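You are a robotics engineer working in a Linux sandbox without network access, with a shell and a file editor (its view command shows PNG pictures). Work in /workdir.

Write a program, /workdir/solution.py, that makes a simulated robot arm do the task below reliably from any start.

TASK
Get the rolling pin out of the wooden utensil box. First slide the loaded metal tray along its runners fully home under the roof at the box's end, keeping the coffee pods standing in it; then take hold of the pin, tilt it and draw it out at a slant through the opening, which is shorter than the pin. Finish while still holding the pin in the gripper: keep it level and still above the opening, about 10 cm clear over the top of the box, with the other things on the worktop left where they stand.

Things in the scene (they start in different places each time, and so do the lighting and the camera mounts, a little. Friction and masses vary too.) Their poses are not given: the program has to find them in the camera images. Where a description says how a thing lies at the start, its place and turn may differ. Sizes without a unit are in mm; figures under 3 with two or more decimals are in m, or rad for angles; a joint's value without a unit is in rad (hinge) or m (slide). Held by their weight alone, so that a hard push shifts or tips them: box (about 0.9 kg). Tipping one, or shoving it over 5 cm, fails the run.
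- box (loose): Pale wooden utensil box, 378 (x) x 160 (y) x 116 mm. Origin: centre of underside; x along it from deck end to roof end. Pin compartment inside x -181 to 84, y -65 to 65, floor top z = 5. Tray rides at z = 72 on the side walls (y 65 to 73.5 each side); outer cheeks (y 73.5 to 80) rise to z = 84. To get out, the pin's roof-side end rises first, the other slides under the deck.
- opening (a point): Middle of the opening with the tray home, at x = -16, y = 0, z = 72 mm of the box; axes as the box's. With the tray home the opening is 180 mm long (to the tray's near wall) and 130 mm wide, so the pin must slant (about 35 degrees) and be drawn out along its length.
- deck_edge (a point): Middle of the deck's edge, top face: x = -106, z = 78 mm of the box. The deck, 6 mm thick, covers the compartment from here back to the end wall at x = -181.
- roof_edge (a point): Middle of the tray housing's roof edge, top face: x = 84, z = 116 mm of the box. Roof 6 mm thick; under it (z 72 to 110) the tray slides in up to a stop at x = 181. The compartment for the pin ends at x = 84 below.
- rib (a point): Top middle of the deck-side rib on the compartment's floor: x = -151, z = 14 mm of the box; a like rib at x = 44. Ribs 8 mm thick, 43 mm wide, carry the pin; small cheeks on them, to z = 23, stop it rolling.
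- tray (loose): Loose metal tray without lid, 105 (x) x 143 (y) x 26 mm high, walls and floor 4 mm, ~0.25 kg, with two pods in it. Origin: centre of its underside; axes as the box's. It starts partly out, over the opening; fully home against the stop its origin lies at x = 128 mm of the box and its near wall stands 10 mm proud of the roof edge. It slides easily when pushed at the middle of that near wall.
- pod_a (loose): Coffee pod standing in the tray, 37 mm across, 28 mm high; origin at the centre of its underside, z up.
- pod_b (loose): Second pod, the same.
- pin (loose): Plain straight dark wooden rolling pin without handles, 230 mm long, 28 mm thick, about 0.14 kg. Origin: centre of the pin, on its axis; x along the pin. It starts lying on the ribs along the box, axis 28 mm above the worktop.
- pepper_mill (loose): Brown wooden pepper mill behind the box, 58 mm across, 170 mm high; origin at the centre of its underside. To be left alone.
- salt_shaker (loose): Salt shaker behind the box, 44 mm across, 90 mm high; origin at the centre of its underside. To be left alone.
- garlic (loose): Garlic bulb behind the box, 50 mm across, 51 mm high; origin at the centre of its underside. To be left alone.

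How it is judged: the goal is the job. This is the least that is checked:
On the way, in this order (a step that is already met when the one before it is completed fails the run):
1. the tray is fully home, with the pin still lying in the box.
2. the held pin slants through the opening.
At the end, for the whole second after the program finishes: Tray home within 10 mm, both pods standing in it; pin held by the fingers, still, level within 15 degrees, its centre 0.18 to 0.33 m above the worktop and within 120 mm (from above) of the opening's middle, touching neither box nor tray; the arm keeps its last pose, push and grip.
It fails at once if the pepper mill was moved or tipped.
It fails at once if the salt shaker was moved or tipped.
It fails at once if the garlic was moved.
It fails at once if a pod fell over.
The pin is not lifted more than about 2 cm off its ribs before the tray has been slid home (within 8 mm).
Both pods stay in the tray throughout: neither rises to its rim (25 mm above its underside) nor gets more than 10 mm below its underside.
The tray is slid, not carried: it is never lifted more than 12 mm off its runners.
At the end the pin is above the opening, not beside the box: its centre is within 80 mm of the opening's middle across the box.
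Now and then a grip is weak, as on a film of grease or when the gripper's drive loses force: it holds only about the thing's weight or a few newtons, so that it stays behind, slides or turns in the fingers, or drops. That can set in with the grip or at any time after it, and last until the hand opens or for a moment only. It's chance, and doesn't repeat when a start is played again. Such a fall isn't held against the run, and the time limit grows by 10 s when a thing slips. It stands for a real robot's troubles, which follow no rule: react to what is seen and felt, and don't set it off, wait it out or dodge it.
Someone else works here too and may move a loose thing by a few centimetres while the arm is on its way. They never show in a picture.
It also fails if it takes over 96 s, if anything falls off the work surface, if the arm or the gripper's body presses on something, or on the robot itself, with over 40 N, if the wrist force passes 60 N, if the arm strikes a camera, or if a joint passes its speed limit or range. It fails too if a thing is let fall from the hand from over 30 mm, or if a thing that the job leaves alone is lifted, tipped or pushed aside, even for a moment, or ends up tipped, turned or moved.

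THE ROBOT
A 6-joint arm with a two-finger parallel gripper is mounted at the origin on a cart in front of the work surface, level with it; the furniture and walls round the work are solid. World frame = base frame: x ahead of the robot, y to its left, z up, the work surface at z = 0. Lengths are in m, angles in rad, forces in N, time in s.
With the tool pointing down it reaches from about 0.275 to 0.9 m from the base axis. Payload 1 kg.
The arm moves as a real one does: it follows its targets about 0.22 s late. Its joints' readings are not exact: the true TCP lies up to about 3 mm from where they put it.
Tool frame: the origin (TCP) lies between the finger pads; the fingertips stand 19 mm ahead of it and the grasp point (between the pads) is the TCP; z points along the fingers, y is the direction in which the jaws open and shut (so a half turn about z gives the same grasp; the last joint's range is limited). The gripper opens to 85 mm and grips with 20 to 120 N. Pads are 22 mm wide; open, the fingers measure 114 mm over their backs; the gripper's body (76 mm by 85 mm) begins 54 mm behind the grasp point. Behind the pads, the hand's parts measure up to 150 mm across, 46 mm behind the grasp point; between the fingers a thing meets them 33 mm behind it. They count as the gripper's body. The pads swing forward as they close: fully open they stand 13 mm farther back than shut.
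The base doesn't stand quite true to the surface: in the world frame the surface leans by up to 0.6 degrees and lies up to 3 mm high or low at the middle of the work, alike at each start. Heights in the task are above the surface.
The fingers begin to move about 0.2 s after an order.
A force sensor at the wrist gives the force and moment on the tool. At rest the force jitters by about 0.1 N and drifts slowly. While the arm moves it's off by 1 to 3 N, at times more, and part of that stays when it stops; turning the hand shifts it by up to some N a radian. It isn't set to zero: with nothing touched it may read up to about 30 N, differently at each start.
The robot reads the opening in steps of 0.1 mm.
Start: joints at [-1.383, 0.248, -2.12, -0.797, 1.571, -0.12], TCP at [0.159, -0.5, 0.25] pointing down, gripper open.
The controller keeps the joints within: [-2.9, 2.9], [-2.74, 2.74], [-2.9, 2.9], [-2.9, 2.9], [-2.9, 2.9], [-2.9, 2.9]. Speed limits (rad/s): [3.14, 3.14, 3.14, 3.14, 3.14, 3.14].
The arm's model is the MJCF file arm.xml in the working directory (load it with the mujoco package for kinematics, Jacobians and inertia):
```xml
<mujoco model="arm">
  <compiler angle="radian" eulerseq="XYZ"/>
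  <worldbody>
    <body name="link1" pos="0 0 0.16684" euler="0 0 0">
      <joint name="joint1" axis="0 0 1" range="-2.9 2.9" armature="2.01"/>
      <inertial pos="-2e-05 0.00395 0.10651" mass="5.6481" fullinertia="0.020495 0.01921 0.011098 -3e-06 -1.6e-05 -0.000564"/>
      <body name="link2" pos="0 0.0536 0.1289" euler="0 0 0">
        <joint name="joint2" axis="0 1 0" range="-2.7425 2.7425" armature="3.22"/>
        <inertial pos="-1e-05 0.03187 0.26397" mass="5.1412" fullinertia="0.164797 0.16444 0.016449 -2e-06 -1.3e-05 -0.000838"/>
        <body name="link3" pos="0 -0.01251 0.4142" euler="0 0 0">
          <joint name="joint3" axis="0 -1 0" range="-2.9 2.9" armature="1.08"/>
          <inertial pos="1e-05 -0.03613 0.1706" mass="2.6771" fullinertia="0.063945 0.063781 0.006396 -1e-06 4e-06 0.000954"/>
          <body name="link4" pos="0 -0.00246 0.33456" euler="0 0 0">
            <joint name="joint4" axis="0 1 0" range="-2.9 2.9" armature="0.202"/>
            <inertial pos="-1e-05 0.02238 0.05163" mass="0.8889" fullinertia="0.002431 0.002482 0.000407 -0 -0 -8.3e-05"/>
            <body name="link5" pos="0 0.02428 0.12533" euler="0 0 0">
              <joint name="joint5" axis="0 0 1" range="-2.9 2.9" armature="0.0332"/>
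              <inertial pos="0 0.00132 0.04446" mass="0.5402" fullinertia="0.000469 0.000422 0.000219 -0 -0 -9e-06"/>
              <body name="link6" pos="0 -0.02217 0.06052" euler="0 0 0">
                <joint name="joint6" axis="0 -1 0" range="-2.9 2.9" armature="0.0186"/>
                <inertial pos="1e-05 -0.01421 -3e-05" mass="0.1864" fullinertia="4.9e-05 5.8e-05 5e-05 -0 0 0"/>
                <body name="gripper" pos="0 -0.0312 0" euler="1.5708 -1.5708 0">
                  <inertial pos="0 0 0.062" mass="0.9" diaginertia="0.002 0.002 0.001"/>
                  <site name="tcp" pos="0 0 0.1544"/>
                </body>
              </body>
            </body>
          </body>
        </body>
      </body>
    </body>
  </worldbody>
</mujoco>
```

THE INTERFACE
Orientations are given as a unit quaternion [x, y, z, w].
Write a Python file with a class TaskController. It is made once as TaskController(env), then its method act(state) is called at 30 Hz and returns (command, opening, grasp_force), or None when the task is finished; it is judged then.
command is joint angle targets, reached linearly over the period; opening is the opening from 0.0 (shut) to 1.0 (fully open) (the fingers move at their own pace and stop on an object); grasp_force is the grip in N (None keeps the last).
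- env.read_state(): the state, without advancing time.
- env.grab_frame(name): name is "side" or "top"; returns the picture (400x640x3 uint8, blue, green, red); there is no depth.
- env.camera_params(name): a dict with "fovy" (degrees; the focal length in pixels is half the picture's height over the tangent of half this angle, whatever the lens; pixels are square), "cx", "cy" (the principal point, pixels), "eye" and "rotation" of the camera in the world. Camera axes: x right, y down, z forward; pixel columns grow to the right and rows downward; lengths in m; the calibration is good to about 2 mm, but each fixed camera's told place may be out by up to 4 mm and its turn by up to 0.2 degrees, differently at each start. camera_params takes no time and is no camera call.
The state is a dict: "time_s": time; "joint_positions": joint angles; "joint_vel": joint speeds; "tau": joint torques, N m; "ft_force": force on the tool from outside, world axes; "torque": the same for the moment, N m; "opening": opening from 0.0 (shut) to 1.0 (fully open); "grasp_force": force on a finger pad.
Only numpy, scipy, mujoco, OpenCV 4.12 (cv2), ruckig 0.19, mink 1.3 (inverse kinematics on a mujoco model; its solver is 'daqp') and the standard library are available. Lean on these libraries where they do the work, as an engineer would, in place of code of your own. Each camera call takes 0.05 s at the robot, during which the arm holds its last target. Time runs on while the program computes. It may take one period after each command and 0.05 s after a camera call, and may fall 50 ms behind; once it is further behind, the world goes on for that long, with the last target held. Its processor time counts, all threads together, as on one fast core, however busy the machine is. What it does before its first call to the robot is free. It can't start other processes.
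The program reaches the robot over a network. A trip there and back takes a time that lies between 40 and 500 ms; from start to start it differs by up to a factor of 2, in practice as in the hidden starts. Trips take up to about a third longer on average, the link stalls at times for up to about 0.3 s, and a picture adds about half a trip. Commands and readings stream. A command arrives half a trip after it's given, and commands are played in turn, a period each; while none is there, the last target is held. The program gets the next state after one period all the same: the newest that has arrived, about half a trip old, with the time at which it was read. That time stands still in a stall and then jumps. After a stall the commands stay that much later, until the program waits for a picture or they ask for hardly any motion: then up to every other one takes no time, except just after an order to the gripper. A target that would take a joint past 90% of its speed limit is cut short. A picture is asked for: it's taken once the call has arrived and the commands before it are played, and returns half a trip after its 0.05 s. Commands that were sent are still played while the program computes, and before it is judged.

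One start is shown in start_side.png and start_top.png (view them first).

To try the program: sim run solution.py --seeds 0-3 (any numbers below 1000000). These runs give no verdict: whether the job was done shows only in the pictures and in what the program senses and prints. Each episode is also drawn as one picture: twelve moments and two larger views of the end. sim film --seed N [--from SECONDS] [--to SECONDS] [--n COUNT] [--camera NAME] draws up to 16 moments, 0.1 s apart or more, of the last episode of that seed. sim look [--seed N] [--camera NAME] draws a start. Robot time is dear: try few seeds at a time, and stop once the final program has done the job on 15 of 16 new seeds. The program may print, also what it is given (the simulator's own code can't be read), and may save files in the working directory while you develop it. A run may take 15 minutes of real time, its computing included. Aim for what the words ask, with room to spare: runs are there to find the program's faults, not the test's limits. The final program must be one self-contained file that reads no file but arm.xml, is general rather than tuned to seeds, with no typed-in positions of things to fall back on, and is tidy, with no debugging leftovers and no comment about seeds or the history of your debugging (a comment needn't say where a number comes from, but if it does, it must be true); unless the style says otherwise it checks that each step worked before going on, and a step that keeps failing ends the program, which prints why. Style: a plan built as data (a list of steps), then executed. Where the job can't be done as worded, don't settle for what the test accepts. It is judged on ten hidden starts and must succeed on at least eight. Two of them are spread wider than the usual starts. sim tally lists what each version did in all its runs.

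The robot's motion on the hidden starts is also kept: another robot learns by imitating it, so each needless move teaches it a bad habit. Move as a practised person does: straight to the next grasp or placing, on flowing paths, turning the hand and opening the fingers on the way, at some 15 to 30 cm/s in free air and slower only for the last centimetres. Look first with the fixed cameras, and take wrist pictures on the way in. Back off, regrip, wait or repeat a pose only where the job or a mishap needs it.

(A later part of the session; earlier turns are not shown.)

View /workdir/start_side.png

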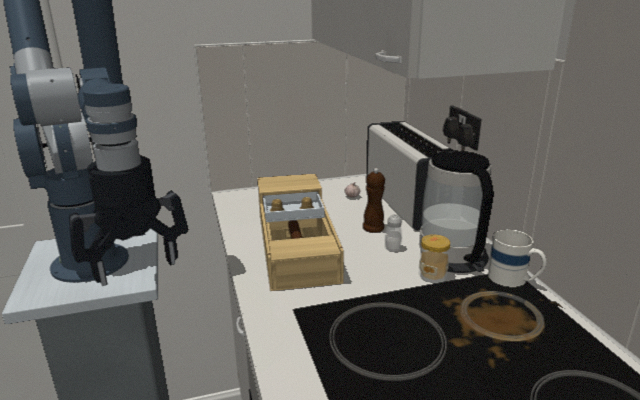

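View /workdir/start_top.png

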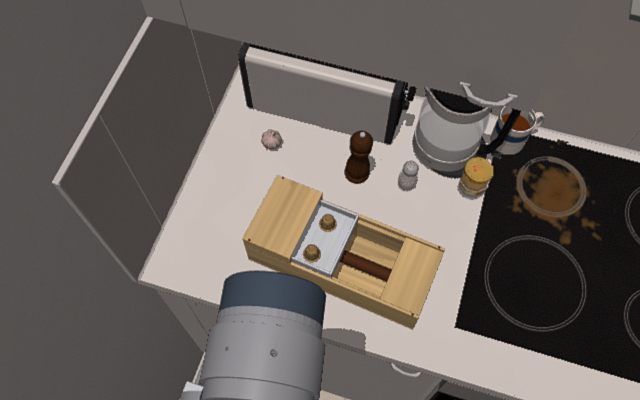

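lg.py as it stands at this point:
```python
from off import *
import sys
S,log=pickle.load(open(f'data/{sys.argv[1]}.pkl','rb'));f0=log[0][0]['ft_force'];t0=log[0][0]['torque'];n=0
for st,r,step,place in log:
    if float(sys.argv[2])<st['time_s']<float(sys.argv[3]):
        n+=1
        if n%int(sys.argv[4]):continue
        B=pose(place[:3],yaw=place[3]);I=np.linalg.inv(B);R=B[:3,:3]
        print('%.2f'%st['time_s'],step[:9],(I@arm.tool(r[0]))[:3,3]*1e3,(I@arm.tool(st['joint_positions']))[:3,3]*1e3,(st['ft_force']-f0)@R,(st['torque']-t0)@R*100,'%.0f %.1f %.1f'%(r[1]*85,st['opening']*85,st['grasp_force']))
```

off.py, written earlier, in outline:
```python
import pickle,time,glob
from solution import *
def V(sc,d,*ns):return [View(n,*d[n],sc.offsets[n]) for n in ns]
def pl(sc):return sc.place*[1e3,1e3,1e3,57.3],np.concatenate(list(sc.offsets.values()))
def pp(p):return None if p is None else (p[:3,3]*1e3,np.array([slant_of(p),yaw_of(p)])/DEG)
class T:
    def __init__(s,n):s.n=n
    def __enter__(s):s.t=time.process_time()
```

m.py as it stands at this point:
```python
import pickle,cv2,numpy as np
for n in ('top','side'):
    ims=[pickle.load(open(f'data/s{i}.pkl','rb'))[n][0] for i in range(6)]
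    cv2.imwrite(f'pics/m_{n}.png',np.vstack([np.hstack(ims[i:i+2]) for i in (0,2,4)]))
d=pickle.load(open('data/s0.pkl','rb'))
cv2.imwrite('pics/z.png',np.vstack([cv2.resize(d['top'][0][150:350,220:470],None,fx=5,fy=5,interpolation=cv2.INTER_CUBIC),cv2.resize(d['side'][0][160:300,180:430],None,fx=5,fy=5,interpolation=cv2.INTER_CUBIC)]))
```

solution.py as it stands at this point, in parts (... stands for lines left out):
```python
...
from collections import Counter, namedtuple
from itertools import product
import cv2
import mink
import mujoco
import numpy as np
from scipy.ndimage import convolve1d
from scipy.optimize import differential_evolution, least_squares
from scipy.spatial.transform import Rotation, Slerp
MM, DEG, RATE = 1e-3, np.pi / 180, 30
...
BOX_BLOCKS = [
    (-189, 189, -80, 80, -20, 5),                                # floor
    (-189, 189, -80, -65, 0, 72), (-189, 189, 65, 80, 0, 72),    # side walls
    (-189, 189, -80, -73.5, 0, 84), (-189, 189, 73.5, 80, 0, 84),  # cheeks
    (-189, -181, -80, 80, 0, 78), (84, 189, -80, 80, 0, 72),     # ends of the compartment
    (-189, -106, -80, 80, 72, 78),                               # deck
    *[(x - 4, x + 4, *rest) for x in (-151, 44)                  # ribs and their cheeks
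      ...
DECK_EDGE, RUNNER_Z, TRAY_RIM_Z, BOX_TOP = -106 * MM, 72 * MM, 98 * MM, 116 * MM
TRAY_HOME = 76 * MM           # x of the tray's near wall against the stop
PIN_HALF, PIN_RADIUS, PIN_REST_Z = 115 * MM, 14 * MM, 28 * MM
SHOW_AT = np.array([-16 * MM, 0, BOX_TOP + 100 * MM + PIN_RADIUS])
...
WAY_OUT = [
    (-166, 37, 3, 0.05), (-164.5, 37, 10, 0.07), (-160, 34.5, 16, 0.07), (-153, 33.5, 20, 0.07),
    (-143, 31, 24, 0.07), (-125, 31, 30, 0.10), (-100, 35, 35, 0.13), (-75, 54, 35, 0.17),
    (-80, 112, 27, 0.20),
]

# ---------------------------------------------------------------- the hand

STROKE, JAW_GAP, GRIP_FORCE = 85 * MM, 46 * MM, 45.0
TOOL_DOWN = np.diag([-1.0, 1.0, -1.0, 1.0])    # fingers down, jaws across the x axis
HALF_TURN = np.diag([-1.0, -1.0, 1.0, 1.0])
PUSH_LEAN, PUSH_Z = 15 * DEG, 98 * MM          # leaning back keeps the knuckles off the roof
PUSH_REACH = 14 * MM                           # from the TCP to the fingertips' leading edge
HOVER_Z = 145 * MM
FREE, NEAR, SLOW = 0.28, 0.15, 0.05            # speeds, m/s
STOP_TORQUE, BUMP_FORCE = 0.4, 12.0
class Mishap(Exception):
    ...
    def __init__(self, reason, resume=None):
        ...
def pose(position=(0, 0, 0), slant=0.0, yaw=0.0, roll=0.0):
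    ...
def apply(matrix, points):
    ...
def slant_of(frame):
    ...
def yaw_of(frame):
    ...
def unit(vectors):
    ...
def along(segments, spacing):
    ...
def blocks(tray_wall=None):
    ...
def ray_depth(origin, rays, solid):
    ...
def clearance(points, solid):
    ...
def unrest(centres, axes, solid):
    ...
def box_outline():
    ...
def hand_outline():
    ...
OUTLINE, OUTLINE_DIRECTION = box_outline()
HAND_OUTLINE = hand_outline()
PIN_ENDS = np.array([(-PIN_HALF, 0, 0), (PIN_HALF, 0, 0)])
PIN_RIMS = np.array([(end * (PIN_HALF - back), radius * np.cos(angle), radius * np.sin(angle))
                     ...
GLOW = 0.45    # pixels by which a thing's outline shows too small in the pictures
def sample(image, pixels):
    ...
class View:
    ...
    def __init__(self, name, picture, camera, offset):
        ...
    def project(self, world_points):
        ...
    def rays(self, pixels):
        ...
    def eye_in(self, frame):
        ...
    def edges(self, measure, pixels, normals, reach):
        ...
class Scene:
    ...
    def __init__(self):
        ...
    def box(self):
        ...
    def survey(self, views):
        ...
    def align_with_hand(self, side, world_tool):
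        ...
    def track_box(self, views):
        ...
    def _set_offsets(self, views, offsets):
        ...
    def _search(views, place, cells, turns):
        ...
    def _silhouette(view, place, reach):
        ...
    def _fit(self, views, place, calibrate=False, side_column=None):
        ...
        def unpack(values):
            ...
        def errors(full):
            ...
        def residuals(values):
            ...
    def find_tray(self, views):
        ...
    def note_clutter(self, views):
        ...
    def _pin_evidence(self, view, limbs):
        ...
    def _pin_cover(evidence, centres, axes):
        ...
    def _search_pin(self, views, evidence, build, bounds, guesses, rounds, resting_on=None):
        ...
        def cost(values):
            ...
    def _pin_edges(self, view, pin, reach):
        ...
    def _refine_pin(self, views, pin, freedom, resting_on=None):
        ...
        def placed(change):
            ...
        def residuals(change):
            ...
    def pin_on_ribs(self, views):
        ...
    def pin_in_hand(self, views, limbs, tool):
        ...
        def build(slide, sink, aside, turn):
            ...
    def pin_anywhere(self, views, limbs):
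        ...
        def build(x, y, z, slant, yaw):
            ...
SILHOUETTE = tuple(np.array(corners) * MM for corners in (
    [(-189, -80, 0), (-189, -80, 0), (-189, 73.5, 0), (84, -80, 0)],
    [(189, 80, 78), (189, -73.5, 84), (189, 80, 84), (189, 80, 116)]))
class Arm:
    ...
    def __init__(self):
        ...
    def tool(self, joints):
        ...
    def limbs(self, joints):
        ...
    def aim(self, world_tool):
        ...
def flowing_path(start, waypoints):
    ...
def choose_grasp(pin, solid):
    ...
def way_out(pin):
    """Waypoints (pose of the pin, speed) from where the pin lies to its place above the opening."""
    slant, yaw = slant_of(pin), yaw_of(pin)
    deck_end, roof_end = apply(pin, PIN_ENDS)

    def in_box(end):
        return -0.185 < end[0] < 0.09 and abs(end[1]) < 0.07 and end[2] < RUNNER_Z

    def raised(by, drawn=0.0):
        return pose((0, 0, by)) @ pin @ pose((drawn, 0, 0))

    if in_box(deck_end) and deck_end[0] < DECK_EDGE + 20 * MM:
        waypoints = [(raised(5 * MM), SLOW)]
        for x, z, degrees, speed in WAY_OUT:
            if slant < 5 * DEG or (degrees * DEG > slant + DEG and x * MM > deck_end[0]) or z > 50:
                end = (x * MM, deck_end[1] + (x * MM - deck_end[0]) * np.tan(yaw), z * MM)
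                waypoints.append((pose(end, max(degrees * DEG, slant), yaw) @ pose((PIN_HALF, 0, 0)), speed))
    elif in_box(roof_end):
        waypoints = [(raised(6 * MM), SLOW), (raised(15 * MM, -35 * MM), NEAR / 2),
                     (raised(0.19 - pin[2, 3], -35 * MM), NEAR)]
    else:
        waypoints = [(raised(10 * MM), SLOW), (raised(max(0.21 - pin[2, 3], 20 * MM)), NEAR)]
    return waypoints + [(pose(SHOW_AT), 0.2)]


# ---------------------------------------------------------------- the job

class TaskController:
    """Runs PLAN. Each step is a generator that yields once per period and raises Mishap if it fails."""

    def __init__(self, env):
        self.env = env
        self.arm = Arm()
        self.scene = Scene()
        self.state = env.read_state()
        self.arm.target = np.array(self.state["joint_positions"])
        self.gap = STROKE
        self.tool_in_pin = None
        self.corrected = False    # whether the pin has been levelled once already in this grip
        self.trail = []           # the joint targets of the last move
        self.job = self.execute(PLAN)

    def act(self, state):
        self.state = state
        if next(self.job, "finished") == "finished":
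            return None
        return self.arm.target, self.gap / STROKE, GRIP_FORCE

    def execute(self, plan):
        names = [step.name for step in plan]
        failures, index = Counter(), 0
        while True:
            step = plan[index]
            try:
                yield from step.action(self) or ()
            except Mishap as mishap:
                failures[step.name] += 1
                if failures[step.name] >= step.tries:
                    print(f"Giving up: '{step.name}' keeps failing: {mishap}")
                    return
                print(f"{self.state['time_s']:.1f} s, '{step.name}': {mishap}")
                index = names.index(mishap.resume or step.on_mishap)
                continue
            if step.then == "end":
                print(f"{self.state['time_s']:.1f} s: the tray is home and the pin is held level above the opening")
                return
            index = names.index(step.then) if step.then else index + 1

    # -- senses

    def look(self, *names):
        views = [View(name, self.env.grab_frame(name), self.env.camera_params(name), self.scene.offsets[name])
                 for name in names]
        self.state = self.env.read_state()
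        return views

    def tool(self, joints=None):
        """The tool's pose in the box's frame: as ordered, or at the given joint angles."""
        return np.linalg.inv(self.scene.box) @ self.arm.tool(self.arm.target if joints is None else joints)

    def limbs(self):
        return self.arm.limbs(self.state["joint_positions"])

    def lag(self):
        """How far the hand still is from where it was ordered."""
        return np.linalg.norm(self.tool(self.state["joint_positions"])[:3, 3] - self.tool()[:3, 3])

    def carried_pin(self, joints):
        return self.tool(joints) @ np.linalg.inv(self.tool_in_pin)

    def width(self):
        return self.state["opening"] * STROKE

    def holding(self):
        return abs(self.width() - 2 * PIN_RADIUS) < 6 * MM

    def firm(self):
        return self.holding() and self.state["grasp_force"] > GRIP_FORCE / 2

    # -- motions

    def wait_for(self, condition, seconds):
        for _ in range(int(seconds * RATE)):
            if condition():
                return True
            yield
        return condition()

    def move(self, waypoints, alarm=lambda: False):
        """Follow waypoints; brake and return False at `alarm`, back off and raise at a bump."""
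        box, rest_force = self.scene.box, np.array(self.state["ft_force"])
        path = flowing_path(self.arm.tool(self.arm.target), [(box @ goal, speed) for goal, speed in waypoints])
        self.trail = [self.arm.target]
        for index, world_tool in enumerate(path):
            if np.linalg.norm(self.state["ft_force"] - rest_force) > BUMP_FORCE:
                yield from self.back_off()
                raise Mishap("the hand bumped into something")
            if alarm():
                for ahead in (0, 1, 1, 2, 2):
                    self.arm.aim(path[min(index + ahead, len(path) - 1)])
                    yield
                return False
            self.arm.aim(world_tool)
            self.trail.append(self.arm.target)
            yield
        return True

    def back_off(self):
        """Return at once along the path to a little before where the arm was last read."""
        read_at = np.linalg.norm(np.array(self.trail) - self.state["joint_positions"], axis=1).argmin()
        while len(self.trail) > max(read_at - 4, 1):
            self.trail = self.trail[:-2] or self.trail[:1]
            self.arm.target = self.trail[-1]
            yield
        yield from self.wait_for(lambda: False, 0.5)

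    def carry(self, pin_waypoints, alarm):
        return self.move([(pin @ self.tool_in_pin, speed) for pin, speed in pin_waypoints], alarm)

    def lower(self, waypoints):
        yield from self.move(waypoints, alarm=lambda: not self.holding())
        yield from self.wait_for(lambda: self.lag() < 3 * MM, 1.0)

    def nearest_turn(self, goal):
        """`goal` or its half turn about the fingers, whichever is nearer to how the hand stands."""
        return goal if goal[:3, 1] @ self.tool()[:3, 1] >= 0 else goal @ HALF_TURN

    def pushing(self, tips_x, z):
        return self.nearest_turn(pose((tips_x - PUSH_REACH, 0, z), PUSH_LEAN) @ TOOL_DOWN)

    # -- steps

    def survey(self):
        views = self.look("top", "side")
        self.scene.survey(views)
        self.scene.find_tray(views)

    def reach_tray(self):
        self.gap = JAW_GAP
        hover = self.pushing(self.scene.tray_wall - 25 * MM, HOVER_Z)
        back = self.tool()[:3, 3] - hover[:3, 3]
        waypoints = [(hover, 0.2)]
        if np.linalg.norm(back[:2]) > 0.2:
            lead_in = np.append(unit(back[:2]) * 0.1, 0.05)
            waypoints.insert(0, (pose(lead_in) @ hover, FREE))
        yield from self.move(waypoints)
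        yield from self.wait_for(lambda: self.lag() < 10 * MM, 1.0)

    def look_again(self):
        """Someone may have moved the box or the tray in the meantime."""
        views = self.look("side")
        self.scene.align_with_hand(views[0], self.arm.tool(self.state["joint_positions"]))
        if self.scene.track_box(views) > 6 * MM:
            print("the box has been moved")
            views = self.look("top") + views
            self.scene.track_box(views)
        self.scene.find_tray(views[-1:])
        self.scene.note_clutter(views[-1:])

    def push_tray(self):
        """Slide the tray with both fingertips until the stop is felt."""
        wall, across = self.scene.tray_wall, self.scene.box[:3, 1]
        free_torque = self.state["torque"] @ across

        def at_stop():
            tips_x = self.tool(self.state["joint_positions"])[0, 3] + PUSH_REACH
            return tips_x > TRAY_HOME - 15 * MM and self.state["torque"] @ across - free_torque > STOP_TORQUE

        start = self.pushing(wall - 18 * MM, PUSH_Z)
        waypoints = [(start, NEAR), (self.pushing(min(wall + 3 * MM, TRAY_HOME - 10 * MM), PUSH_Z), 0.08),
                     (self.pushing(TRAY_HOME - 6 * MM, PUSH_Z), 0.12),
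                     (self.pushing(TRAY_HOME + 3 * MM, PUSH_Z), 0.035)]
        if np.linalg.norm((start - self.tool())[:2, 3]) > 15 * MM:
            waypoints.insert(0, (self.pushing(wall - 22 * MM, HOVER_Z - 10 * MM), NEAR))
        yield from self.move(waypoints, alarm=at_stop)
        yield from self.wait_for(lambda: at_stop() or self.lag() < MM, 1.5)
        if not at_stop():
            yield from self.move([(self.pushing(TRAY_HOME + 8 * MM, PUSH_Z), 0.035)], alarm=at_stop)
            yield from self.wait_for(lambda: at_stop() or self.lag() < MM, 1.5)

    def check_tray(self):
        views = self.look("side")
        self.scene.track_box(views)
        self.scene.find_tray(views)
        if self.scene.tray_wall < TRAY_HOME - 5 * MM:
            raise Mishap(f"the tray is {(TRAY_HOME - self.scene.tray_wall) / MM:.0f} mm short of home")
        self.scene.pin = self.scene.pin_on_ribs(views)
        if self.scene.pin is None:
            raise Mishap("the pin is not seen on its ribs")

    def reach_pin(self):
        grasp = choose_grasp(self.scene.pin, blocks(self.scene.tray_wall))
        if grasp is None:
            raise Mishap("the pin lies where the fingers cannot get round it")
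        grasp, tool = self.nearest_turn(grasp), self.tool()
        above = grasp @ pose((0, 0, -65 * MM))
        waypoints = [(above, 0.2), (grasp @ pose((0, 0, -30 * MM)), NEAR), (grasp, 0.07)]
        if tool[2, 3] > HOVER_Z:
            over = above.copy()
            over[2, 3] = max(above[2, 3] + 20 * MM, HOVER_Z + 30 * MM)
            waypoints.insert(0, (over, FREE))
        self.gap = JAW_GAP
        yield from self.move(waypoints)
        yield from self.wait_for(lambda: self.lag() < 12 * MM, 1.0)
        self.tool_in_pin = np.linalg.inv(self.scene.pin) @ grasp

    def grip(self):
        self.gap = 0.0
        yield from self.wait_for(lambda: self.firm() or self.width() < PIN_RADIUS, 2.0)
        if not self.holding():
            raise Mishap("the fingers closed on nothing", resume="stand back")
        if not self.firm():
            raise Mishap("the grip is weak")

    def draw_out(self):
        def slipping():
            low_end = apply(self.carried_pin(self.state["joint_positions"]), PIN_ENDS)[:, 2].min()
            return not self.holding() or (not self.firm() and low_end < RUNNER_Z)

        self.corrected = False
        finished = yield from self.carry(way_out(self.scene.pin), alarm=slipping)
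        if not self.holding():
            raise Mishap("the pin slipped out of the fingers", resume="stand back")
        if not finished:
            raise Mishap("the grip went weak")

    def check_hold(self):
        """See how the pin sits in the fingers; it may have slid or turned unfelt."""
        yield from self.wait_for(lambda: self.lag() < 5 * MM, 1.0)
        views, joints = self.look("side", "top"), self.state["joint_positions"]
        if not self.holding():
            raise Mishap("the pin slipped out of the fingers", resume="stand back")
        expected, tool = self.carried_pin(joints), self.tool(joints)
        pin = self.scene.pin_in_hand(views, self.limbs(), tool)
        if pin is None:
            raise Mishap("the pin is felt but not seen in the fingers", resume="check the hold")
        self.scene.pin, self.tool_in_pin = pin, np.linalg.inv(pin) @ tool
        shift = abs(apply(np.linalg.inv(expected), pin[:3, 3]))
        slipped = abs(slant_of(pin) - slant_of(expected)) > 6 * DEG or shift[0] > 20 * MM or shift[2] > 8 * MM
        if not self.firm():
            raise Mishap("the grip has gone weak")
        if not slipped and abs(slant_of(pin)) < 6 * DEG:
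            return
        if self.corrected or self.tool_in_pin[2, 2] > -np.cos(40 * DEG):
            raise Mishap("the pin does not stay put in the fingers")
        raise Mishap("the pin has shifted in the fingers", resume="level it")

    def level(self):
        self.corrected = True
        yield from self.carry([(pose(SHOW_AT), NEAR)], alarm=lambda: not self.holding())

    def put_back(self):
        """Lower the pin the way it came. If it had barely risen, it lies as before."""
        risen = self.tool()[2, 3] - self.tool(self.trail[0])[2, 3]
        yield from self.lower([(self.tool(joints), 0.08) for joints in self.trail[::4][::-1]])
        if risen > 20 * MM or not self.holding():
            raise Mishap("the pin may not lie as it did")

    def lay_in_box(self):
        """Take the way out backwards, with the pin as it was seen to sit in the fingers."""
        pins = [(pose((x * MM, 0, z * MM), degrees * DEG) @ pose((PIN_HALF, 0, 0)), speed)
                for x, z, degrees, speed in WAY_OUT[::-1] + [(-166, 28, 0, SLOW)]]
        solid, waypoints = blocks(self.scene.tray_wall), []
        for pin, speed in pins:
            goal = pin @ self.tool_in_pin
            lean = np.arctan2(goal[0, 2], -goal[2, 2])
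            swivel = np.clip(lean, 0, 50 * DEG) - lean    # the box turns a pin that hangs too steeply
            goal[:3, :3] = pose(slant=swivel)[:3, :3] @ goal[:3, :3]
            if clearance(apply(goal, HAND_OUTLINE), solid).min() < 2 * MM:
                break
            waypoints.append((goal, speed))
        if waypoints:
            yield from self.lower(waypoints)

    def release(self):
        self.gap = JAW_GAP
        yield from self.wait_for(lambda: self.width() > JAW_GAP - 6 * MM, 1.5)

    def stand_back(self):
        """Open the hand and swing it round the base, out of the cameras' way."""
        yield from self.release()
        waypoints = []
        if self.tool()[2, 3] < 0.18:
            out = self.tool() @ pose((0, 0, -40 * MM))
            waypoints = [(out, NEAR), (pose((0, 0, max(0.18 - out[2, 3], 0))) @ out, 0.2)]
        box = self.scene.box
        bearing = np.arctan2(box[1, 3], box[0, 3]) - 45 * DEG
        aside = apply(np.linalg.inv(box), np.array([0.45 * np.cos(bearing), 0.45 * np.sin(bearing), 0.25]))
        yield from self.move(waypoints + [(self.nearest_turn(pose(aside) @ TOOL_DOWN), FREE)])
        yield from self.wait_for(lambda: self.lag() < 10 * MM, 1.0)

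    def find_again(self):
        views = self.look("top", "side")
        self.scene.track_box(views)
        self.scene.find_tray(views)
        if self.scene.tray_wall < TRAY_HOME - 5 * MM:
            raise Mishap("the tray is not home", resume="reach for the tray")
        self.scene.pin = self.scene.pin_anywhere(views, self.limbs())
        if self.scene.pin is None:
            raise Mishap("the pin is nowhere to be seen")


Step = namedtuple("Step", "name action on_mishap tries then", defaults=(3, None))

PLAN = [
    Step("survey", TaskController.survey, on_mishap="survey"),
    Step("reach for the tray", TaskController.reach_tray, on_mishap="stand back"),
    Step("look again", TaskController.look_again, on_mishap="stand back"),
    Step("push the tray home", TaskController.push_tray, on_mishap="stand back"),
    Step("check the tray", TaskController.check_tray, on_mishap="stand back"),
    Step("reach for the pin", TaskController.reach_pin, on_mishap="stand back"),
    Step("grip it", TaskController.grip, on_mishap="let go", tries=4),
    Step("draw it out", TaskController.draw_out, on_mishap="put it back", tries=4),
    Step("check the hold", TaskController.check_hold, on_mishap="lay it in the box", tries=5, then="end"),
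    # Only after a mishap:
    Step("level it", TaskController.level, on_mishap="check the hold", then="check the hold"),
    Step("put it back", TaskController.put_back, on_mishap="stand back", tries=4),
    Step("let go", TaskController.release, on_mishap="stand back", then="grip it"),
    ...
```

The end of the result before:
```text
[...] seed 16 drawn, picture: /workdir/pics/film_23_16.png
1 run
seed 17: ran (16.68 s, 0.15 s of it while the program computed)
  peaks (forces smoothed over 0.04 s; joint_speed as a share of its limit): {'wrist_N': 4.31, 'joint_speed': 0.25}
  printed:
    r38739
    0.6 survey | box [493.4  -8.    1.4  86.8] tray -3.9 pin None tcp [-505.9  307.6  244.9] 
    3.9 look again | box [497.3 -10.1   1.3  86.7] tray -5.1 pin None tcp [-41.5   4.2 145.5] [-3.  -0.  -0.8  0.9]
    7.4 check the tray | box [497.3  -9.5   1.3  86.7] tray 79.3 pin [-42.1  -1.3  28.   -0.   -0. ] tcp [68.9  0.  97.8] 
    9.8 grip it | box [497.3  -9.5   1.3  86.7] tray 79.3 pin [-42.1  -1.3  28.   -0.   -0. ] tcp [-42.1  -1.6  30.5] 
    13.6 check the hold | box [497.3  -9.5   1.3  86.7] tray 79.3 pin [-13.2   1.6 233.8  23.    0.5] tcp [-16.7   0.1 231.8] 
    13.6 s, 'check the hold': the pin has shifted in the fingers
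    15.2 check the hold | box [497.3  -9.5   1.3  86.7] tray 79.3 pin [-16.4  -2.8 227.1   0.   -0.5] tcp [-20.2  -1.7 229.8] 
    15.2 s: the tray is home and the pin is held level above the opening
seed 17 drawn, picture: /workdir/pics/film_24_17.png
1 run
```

```bash
cd /workdir; python3 lg.py r35909 11.0 13.3 2; echo; python3 lg.py r35909 19.3 25.2 3; python3 rp.py -f r35909 r35290 r60743 r49140 >/dev/null
```

View /workdir/pics/c.png

```text
11.07 draw it o [ 17.2  -0.6 133.6] [-31.4   2.   84.4] [-0.4 -1.4 -0.4] [ 1.  53.   1.6] 31 26.4 44.3
11.12 draw it o [ 19.2  -0.6 145.6] [-26.8   2.   87.9] [ 0.3 -1.  -0.6] [ 1.4 56.1  3.6] 31 26.4 44.3
11.20 draw it o [ 18.8  -0.6 158.2] [-20.2   2.   92.9] [ 0.5 -0.1 -2.7] [-0.1 53.   3. ] 31 26.4 44.3
11.27 draw it o [ 16.2  -0.5 170.6] [-15.    2.1  97.7] [-1.9 -0.2 -2.2] [ 2.7 68.5  4.6] 31 27.0 22.5
11.32 draw it o [ 14.   -0.5 176.7] [ -8.7   1.1 103.3] [-0.3 -0.5  1. ] [ 2.6 45.7  4.1] 0 30.9 0.0
11.40 draw it o [ 11.5  -0.4 182.6] [ -1.   -0.4 111.6] [0.3 0.3 0.7] [ 1.5 43.5  2.4] 0 30.9 0.0
11.47 put it ba [ 11.5  -0.4 182.5] [  5.3  -1.5 120.4] [ 0.2  0.3 -1. ] [ 0.  42.6  1.3] 0 30.9 0.0
11.53 put it ba [ 11.6  -0.4 181.8] [ 10.2  -1.5 130. ] [ 0.1  1.6 -0.7] [ 1.5 40.3  3.1] 0 30.9 0.0
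11.60 put it ba [ 12.   -0.4 179.9] [ 13.1  -1.3 140.7] [ 1.3 -0.8 -0.6] [ 1.9 40.1  3.6] 0 30.9 0.0
11.66 put it ba [ 12.7  -0.5 176.6] [ 14.2  -1.  150.7] [ 1.5 -0.7  1. ] [-0.5 36.2  2.2] 0 30.9 0.0
11.72 put it ba [ 13.7  -0.5 172.1] [ 14.5  -0.  161.3] [ 0.  -0.1  0.5] [ 1.2 28.7  1.4] 0 30.9 0.0
11.80 put it ba [ 14.7  -0.5 167. ] [ 13.7   0.4 171.1] [ 0.7 -0.4  1.2] [ 2.3 26.7  3.9] 0 26.3 0.0
11.86 put it ba [ 15.8  -0.5 161.8] [ 12.8   0.1 176.3] [ 1.  -0.7  0.2] [ 1.8 25.6  2.9] 0 17.8 0.0
11.93 put it ba [ 16.3  -0.5 159.1] [ 12.2   0.5 179.3] [ 0.8 -0.1  0.2] [ 1.7 25.9  3.6] 0 6.6 0.0
12.00 put it ba [ 16.8  -0.5 156.5] [ 12.    0.4 179.7] [0.3 0.  0.3] [ 1.4 27.2  1.8] 0 0.1 0.0
12.07 put it ba [ 16.8  -0.5 156.5] [ 11.9   0.5 179.3] [-0.8  0.9  0. ] [ 4.  33.5  3. ] 0 0.0 0.0
12.12 put it ba [ 16.8  -0.5 156.5] [ 13.8   0.1 177.9] [1.1 0.  0.8] [-3.  19.1  0.6] 0 0.0 0.0
12.20 put it ba [ 16.8  -0.5 156.5] [ 14.6  -0.1 173.5] [ 0.3 -0.1 -0.5] [ 3.4 28.7  3. ] 0 0.0 0.0
12.27 put it ba [ 16.8  -0.5 156.5] [ 15.   -1.7 169.9] [ 0.8 -0.5  0.8] [-2.7 28.5 -0.5] 0 0.0 0.0
12.33 put it ba [ 16.8  -0.5 156.5] [ 15.5  -1.2 165. ] [ 0.5 -0.2 -0.1] [ 2.1 32.9  2.6] 0 0.0 0.0
12.40 put it ba [ 16.8  -0.5 156.5] [ 16.   -0.5 160.9] [ 0.4  0.6 -1.2] [ 1.5 35.6  2.6] 0 0.0 0.0
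12.47 stand bac [ 16.8  -0.5 156.5] [ 16.3  -0.5 158.7] [-0.2  0.1 -0.3] [ 0.5 35.6  3.4] 46 0.0 0.0
12.53 stand bac [ 16.8  -0.5 156.5] [ 16.4  -0.7 157.8] [-0.3 -0.3 -0.1] [ 0.9 36.   1.4] 46 0.0 0.0
12.60 stand bac [ 16.8  -0.5 156.5] [ 16.6  -0.8 157.4] [ 0.2 -0.1  0. ] [ 0.3 34.7  2.8] 46 0.0 0.0
12.66 stand bac [ 16.8  -0.5 156.5] [ 16.7  -0.8 157.2] [ 0.  -0.1  0.1] [ 0.1 35.6  2.3] 46 0.0 0.0
12.73 stand bac [ 16.8  -0.5 156.5] [ 16.8  -0.8 157. ] [ 0.3 -0.2 -0.1] [ 1.  36.1  3.2] 46 0.0 0.0
12.79 stand bac [ 16.8  -0.5 156.5] [ 16.8  -0.7 156.9] [ 0.4 -0.1  0.1] [ 1.8 35.   3.1] 46 0.0 0.0
12.86 stand bac [ 16.8  -0.5 156.5] [ 16.8  -0.7 156.8] [ 0.4 -0.3  0.1] [ 1.  35.1  2.5] 46 0.0 0.0
12.93 stand bac [ 16.8  -0.5 156.5] [ 16.9  -0.6 156.7] [0.3 0.1 0.1] [ 1.3 35.2  3.3] 46 0.6 0.0
12.99 stand bac [ 16.8  -0.5 156.5] [ 16.9  -0.6 156.7] [0.5 0.1 0.2] [ 2.1 34.9  3.8] 46 8.3 0.0
13.07 stand bac [ 16.8  -0.5 156.5] [ 16.9  -0.6 156.6] [ 0.4  0.1 -0.1] [ 0.5 36.5  2.9] 46 19.5 0.0
13.13 stand bac [ 16.8  -0.5 156.5] [ 16.9  -0.6 156.6] [ 0.3 -0.   0.1] [ 2.1 35.4  3. ] 46 29.4 0.0
13.19 stand bac [ 16.8  -0.5 156.5] [ 16.9  -0.6 156.6] [0.2 0.  0.1] [ 0.4 35.   2.5] 46 38.1 0.0
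13.26 stand bac [ 16.8  -0.5 156.7] [ 16.8  -0.6 156.6] [ 0.3 -0.   0.2] [ 0.3 34.6  2.9] 46 45.7 0.0

19.38 reach for [-33.6   0.7  28.9] [-34.9   0.3  41.3] [-0.9  0.5 -1. ] [0.6 2.6 1.4] 46 46.0 0.0
19.48 grip it [-33.6   0.7  28.9] [-34.3   0.5  35.1] [-0.4 -0.  -0.3] [0.7 1.9 1.1] 0 46.0 0.0
19.57 grip it [-33.6   0.7  28.9] [-34.    0.6  31.8] [ 0.1  0.4 -0.3] [1.  2.6 0.8] 0 46.0 0.0
19.68 grip it [-33.6   0.7  28.9] [-33.8   0.5  30.2] [ 0.   0.1 -0.1] [0.9 1.3 0.5] 0 46.0 0.0
19.77 grip it [-33.6   0.7  28.9] [-33.8   0.5  29.6] [ 0.   0.1 -0. ] [0.7 1.6 1.9] 0 46.0 0.0
19.88 grip it [-33.6   0.7  28.9] [-33.7   0.5  29.3] [ 0.1 -0.1  0.1] [-0.4  2.9  0.8] 0 45.5 0.0
19.98 grip it [-33.6   0.7  28.9] [-33.7   0.5  29.2] [-0. -0. -0.] [-0.4  2.   0.8] 0 31.5 0.0
20.08 draw it o [-33.6   0.7  29.1] [-33.7   0.4  29.3] [0.2 0.7 2.4] [14.8  0.9  3.5] 0 26.3 44.2
20.17 draw it o [-33.8   0.7  30.5] [-33.7   0.4  29.3] [0.2 0.9 2.2] [18.4 -0.1  3.4] 0 26.3 44.2
20.28 draw it o [-35.    0.7  33.3] [-33.7   0.4  29.3] [0.2 1.2 3.3] [25.8 -1.2  3.1] 0 26.3 44.3
20.38 draw it o [-38.    0.8  36.4] [-33.7   0.4  29.2] [0.  0.7 2.5] [11.5  2.3  1.7] 0 26.8 30.2
20.48 draw it o [-42.    0.8  39.2] [-33.7   0.4  29.1] [-0.   0.4  2. ] [6.9 4.6 2.1] 0 27.0 22.8
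20.58 draw it o [-46.1   0.9  41.9] [-33.7   0.4  29.1] [-0.1  0.4  2.1] [6.5 3.3 1.4] 0 27.0 22.6
20.68 draw it o [-49.4   0.9  45.1] [-33.4   1.   29.5] [-0.2 -0.5 -2.3] [3.  3.8 1.6] 0 27.0 22.3
20.78 draw it o [-50.1   0.9  46.3] [-34.2   0.2  32.4] [ 0.4  0.2 -2.4] [-1.1  1.7  2.1] 0 27.0 21.7
20.88 put it ba [-49.9   0.9  46.1] [-35.6  -0.1  35.7] [ 4.2 -0.5 -2.4] [  0.  -83.    2.4] 0 26.2 45.4
20.98 put it ba [-48.1   0.9  44.5] [-39.5   0.5  38.4] [ 4.3 -0.4 -4.2] [ -0.7 -87.5   4.2] 0 26.2 45.3
21.08 put it ba [-43.9   0.8  40.9] [-46.7   0.5  41.9] [-1.2 -0.2 -2.1] [ 3.4 23.6  1.5] 0 26.2 45.4
21.18 put it ba [-38.7   0.8  35.9] [-48.8   0.5  44.5] [ 0.4  0.6 -2.2] [4.5 3.9 1. ] 0 26.2 45.4
21.28 put it ba [-35.1   0.7  31.6] [-50.    0.5  45.7] [ 0.1  0.3 -2. ] [2.2 9.2 1.5] 0 26.2 45.4
21.38 put it ba [-33.8   0.7  29.3] [-49.7   0.7  45.6] [ 0.4  0.  -2.4] [0.9 4.8 0.3] 0 26.2 45.4
21.47 put it ba [-33.6   0.7  28.9] [-49.    0.7  44.9] [-0.6 -0.3 -1.6] [-0.1 12.3  1.6] 0 26.2 45.4
21.58 put it ba [-33.6   0.7  28.9] [-44.3   0.6  40.9] [-0.2 -0.4 -2.9] [-1.4  7.3  0.8] 0 26.2 45.4
21.68 put it ba [-33.6   0.7  28.9] [-40.5   1.3  36.1] [-3.1 -0.2 -1. ] [ 2.5 55.6 -0.9] 0 26.2 45.6
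21.78 put it ba [-33.6   0.7  28.9] [-38.4   1.3  32.8] [-4.6 -1.2  0.6] [-5.7 81.4 -1.6] 0 26.2 45.7
21.88 put it ba [-33.6   0.7  28.9] [-36.3   1.5  31.3] [-4.5  4.1  8.6] [86.4 71.7 11.8] 0 26.2 46.5
21.98 put it ba [-33.6   0.7  28.9] [-36.3   1.1  31.2] [-5.4  6.6 14.9] [142.8  83.6  21.6] 0 26.2 47.2
22.08 put it ba [-33.6   0.7  28.9] [-36.2   1.   31.1] [-5.8  7.8 16.4] [162.3  86.   23.6] 0 26.2 47.4
22.18 put it ba [-33.6   0.7  28.9] [-36.2   1.   31.1] [-5.8  8.3 17.1] [165.5  89.6  26. ] 0 26.2 47.4
22.28 put it ba [-33.6   0.7  28.9] [-36.2   0.9  31.1] [-5.9  8.3 17.3] [168.   88.9  26.6] 0 26.2 47.4
22.38 put it ba [-33.6   0.7  28.9] [-36.2   0.9  31.1] [-5.9  8.  17.3] [165.9  90.1  25.1] 0 26.2 47.4
22.48 put it ba [-33.6   0.7  28.9] [-36.2   0.9  31.1] [-5.7  8.2 17.3] [165.5  90.6  25.1] 0 26.2 47.4
22.58 let go [-33.6   0.7  28.9] [-36.2   0.9  31.1] [-5.8  8.1 17.3] [166.3  89.9  26. ] 46 26.2 47.4
22.68 let go [-33.6   0.7  28.9] [-36.2   0.9  31.1] [-5.8  8.  17.4] [167.2  90.4  26. ] 46 26.2 47.4
22.78 let go [-33.6   0.7  28.9] [-36.2   0.9  31.1] [-5.9  8.2 17.3] [166.7  90.1  26.3] 46 26.2 47.4
22.88 let go [-33.6   0.7  28.9] [-36.2   0.9  31.1] [-5.9  8.1 17.3] [167.9  89.9  27.6] 46 26.2 47.4
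22.98 let go [-33.6   0.7  28.9] [-36.2   0.9  31.1] [-5.8  8.2 17.3] [165.8  89.9  26.4] 46 26.2 47.4
23.08 let go [-33.6   0.7  28.9] [-32.8   1.5  29.1] [ 1.8  1.1 -2.1] [ 6.7 -3.   2. ] 46 35.8 0.0
23.18 grip it [-33.6   0.7  28.9] [-33.    0.6  29.4] [ 0.8 -0.3 -0.6] [-0.9 -1.1  1.8] 0 46.0 0.0
23.28 grip it [-33.6   0.7  28.9] [-33.    0.7  29.2] [0.1 0.  0.1] [-0.   1.3  0.3] 0 46.0 0.0
23.38 grip it [-33.6   0.7  28.9] [-33.2   0.5  29.2] [-0.3  0.1  0.1] [2.3 1.6 1.3] 0 46.0 0.0
23.48 grip it [-33.6   0.7  28.9] [-33.2   0.6  29.1] [0.1 0.3 0.1] [1.3 1.1 1.7] 0 46.0 0.0
23.58 grip it [-33.6   0.7  28.9] [-33.3   0.6  29. ] [ 0.  -0.2 -0. ] [-0.3  1.3  1.3] 0 45.5 0.0
23.68 grip it [-33.6   0.7  28.9] [-33.3   0.7  28.9] [-0.1 -0.2 -0.2] [1.  1.1 1.5] 0 31.5 0.0
23.77 draw it o [-33.6   0.7  29.1] [-33.4   0.4  29.2] [-0.2 -0.   2. ] [0.1 2.5 0.7] 0 26.4 44.3
23.88 draw it o [-33.8   0.7  30.5] [-33.4   0.4  29.1] [-0.   0.1  1.7] [ 0.5 -1.8 -0.2] 0 26.4 44.3
23.98 draw it o [-35.    0.7  33.3] [-33.4   0.4  29.1] [0.  0.  1.8] [-0.1 -1.9  0.6] 0 26.4 44.3
24.08 draw it o [-38.    0.8  36.4] [-33.4   0.4  29.1] [ 0.1 -0.1  2.2] [-2.3 -2.5  0.2] 0 26.4 44.3
24.18 draw it o [-42.    0.8  39.2] [-33.4   0.4  29.1] [ 0.1 -0.1  2.5] [-3.7 -2.9  0.1] 0 26.4 44.3
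24.28 draw it o [-46.1   0.9  41.9] [-33.4   0.4  29.1] [-0.  -0.7  4.2] [-13.4  -1.8   0.5] 0 26.4 44.5
24.38 draw it o [-49.4   0.9  45.1] [-33.4   1.3  29.2] [ 0.1 -0.2 -0.5] [-9.3  6.8  1.5] 0 26.3 44.3
24.48 draw it o [-51.    0.9  49.2] [-34.5   1.3  31.6] [ 1.1  0.2 -2.3] [2.7 1.6 1.2] 0 26.3 44.3
24.57 draw it o [-51.4   0.9  53.9] [-35.1   0.8  34.8] [ 5.5  0.  -2.7] [  3.1 -97.9   2.2] 0 26.3 44.3
24.68 draw it o [-51.3   0.9  58.5] [-40.3   1.1  38.1] [ 3.   0.7 -3.3] [  2.1 -73.5   2.4] 0 26.3 44.4
24.78 draw it o [-50.9   0.9  62.7] [-46.6   0.4  42. ] [-0.2 -0.4 -1.8] [-3.3  7.6  0.3] 0 26.3 44.5
24.88 draw it o [-49.9   0.9  66.6] [-48.9   0.9  44.8] [-0.4  0.2 -1.7] [ 2.6 10.8  1.9] 0 26.3 44.5
24.98 draw it o [-48.1   0.9  70.6] [-50.4   1.2  48.9] [ 0.9 -0.9 -1.6] [0.4 8.1 1. ] 0 26.3 44.5
25.08 draw it o [-45.1   0.9  74.3] [-51.2   2.2  53.4] [ 0.6 -1.6 -2.7] [ 1.2 14.7  1.7] 0 26.3 44.5
25.18 draw it o [-41.    0.8  78.1] [-51.1   3.4  57. ] [ 0.2 -0.5 -1.9] [ 3.4 17.3  2.1] 0 26.3 44.5
```

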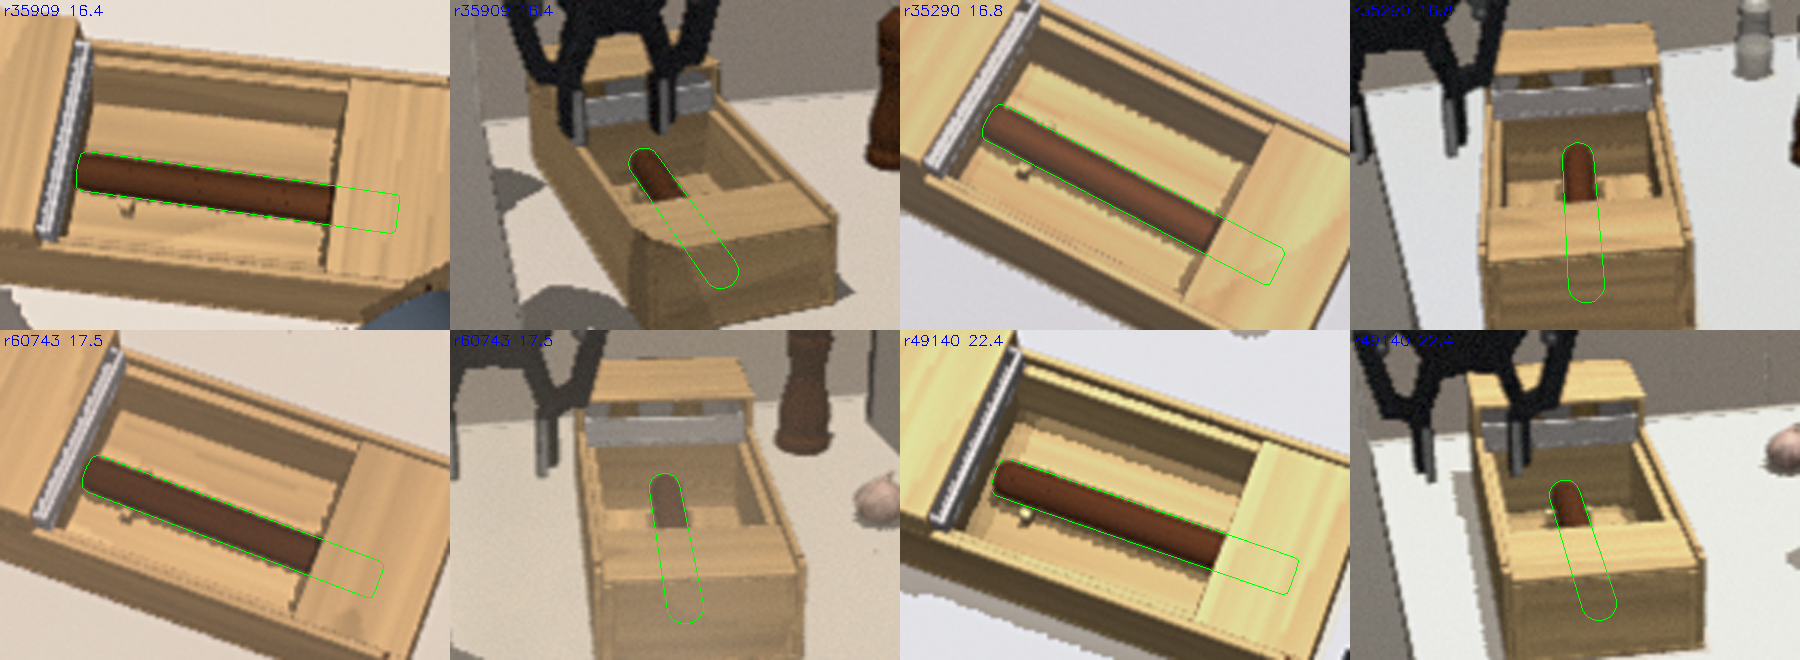

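```bash
cd /workdir; python3 - <<'E'
s=open('solution.py').read()
s=s.replace("waypoints = [(raised(5 * MM), SLOW)]","waypoints = [(raised(max(36 * MM - deck_end[2], 5 * MM)), SLOW)]")
s=s.replace("STROKE, JAW_GAP, GRIP_FORCE = 85 * MM, 46 * MM, 45.0","STROKE, JAW_GAP = 85 * MM, 46 * MM\nGRIP_FORCE, LIGHT_GRIP = 45.0, 20.0")
s=s.replace("        self.gap = STROKE\n","        self.gap, self.force = STROKE, GRIP_FORCE\n")
s=s.replace("self.gap / STROKE, GRIP_FORCE","self.gap / STROKE, self.force")
s=s.replace("        self.gap = 0.0\n","        self.gap, self.force = 0.0, GRIP_FORCE\n")
s=s.replace('''    def firm(self):
        return self.holding() and self.state["grasp_force"] > GRIP_FORCE / 2''','''    def firm(self, share=0.7):
        return self.holding() and self.state["grasp_force"] > share * GRIP_FORCE''')
s=s.replace("(not self.firm() and low_end < RUNNER_Z)","(not self.firm(share=0.33) and low_end < RUNNER_Z)")
s=s.replace('''    def lower(self, waypoints):
''','''    def lower(self, waypoints):
        """Set the pin down. A light grip and stopping a little high keep it from being pressed on the ribs."""
        self.force = LIGHT_GRIP
        lowest = waypoints[-1][0][2, 3] + 8 * MM
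        for goal, _ in waypoints:
            goal[2, 3] = max(goal[2, 3], lowest)
''')
s=s.replace('''    def release(self):
        self.gap = JAW_GAP
        yield from self.wait_for(lambda: self.width() > JAW_GAP - 6 * MM, 1.5)

''','''    def let_go(self):
        """Open the fingers and set them round the pin afresh."""
        yield from self.release()
        yield from self.move([(self.scene.pin @ self.tool_in_pin, SLOW)])
        yield from self.wait_for(lambda: self.lag() < 6 * MM, 1.0)

''').replace("TaskController.release","TaskController.let_go")
s=s.replace('''    def nearest_turn''','''    def release(self):
        self.gap = JAW_GAP
        yield from self.wait_for(lambda: self.width() > JAW_GAP - 6 * MM, 1.5)

    def nearest_turn''')
s=s.replace("np.sin(bearing), 0.25]","np.sin(bearing), 0.3]")
open('solution.py','w').write(s)
E
python3 - <<'E'
from off import *
d=pickle.load(open('data/s0.pkl','rb'));t,s=V(Scene(),d,'top','side')
A=[];b=[]
for v,uv in((t,(487,110)),(s,(388,58))):
    r=v.rays(np.array(uv,float));M=np.eye(3)-np.outer(r,r);A.append(M);b.append(M@v.eye)
print('cabinet handle',np.linalg.lstsq(np.vstack(A),np.concatenate(b),rcond=None)[0]*1e3)
r=t.rays(np.array([[238.,60],[140,290]]));print('side wall',(t.eye-r*t.eye[2]/r[:,2:])*1e3)
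E
mk(){ (cat solution.py wrap.txt; echo "DROP=lambda s:$2; DROP_TICKS=$3; DROP_GAP=$4") > $1.py; }
mk d2 0.10 15 31
cat solution.py wrap.txt > d4.py; cat >> d4.py <<'E'
_W=TaskController
class TaskController(_W):
    def firm(s,share=.7):
        if s.draws==1 and s.step=='check the hold': return False
        return super().firm(share)
    def survey(s):
        pass
_sv=_Base.survey
def sv(s):
    _sv(s); s.scene.place=s.scene.place+[.025,-.025,0,.1]
PLAN[0]=PLAN[0]._replace(action=sv)
E
cat solution.py wrap.txt > d5.py; cat >> d5.py <<'E'
_W=TaskController
class TaskController(_W):
    def firm(s,share=.7):
        if s.draws==1 and s.step=='draw it out' and s.tick>8: return False
        return super().firm(share)
_sv=_Base.survey
def sv(s):
    _sv(s); s.scene.tray_wall+=.035
PLAN[0]=PLAN[0]._replace(action=sv)
E
sim run d2.py --seeds 14; sim run d4.py --seeds 18;  sim run d5.py --seeds 19
```

```text
cabinet handle [ 628.5 -245.4  473. ]
side wall [[964.9 346.8   0. ]
 [319.6 334.1  -0. ]]
seed 14: ran (25.72 s, 0.41 s of it while the program computed)
  peaks (forces smoothed over 0.04 s; joint_speed as a share of its limit): {'wrist_N': 8.38, 'joint_speed': 0.33}
  printed:
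    r32225
    0.7 survey | box [451.6  72.3   1.7  98.2] tray 15.9 pin None tcp [-520.6  371.6  244.6] 
    4.3 look again | box [455.2  70.2   1.7  98.2] tray 17.1 pin None tcp [-20.8   3.5 145.3] [-2.3  0.2 -0.5  1.5]
    6.7 check the tray | box [455.3  71.3   1.7  98.1] tray 78.5 pin [-48.7  -1.   28.   -0.   -0. ] tcp [61.7 -0.  98.1] 
    9.0 grip it | box [455.3  71.3   1.7  98.1] tray 78.5 pin [-48.7  -1.   28.   -0.   -0. ] tcp [-48.6  -0.9  30.2] 
    11.3 s, 'draw it out': the grip went weak
    12.3 s, 'put it back': the pin may not lie as it did
    16.2 find things again | box [455.2  72.1   1.7  98.1] tray 77.4 pin [-33.5   0.1  26.9   2.   -0.6] tcp [-321.   137.9  298.2] 
    20.0 grip it | box [455.2  72.1   1.7  98.1] tray 77.4 pin [-33.5   0.1  26.9   2.   -0.6] tcp [-33.6  -0.4  29.4] 
    24.2 check the hold | box [455.2  72.1   1.7  98.1] tray 77.4 pin [-11.7  -1.5 225.7   0.4  -0.1] tcp [-16.   0. 232.] 
    24.2 s: the tray is home and the pin is held level above the opening
seed 14 drawn, picture: /workdir/pics/film_25_14.png
1 run
seed 18: ran (31.91 s, 0.57 s of it while the program computed)
  peaks (forces smoothed over 0.04 s; joint_speed as a share of its limit): {'wrist_N': 8.95, 'joint_speed': 0.34}
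  printed:
    r54041
    0.9 survey | box [489.9 -26.5  -0.5  86. ] tray 35.1 pin None tcp [-491.5  298.2  246.8] 
    4.8 look again | box [463.9  -3.4   0.1  80.5] tray 37.3 pin None tcp [-22.7 -29.8 144.6] [-1.4 -0.9 -0.7 -1.1]
    7.5 check the tray | box [463.9  -3.2   0.1  80.4] tray 82.3 pin [-41.1  -0.2  28.    0.    0. ] tcp [63.3  0.1 97.9] 
    10.0 grip it | box [463.9  -3.2   0.1  80.4] tray 82.3 pin [-41.1  -0.2  28.    0.    0. ] tcp [-41.1  -0.3  30.2] 
    14.4 check the hold | box [463.9  -3.2   0.1  80.4] tray 82.3 pin [-13.9   0.2 231.5  -0.3  -0.1] tcp [-16.   0. 232.] 
    14.4 s, 'check the hold': the grip has gone weak
    22.3 find things again | box [464.6  -1.4   0.1  80.2] tray 77.7 pin [-54.3  -0.4  29.2   0.1   0.2] tcp [-339.5   92.4  300. ] 
    26.1 grip it | box [464.6  -1.4   0.1  80.2] tray 77.7 pin [-54.3  -0.4  29.2   0.1   0.2] tcp [-54.3  -0.5  31.4] 
    30.4 check the hold | box [464.6  -1.4   0.1  80.2] tray 77.7 pin [-14.3   0.  229.7  -0.7  -0.2] tcp [-16.   0. 232.] 
    30.4 s: the tray is home and the pin is held level above the opening
seed 18 drawn, picture: /workdir/pics/film_26_18.png
1 run
seed 19: ran (18.98 s, 0.22 s of it while the program computed)
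  peaks (forces smoothed over 0.04 s; joint_speed as a share of its limit): {'wrist_N': 5.48, 'joint_speed': 0.33}
  printed:
    r10078
    0.9 survey | box [505.  -51.6   1.5  79.9] tray 33.0 pin None tcp [-498.5  263.2  244.9] 
    4.6 look again | box [504.4 -52.2   1.4  80. ] tray -1.1 pin None tcp [ -5.5  -0.3 145.2] [-2.5 -1.3 -0.2  0.2]
    7.6 check the tray | box [504.9 -51.2   1.4  80. ] tray 77.9 pin [-45.5  -1.1  28.   -0.   -0. ] tcp [63.7  0.7 97.5] 
    10.1 grip it | box [504.9 -51.2   1.4  80. ] tray 77.9 pin [-45.5  -1.1  28.   -0.   -0. ] tcp [-45.5  -1.1  30.2] 
    10.6 s, 'draw it out': the grip went weak
    13.1 grip it | box [504.9 -51.2   1.4  80. ] tray 77.9 pin [-45.5  -1.1  28.   -0.   -0. ] tcp [-45.5  -1.   30.1] 
    17.5 check the hold | box [504.9 -51.2   1.4  80. ] tray 77.9 pin [-13.   -1.1 228.4  -0.5  -0.1] tcp [-16.   0. 232.] 
    17.5 s: the tray is home and the pin is held level above the opening
seed 19 drawn, picture: /workdir/pics/film_27_19.png
1 run
```

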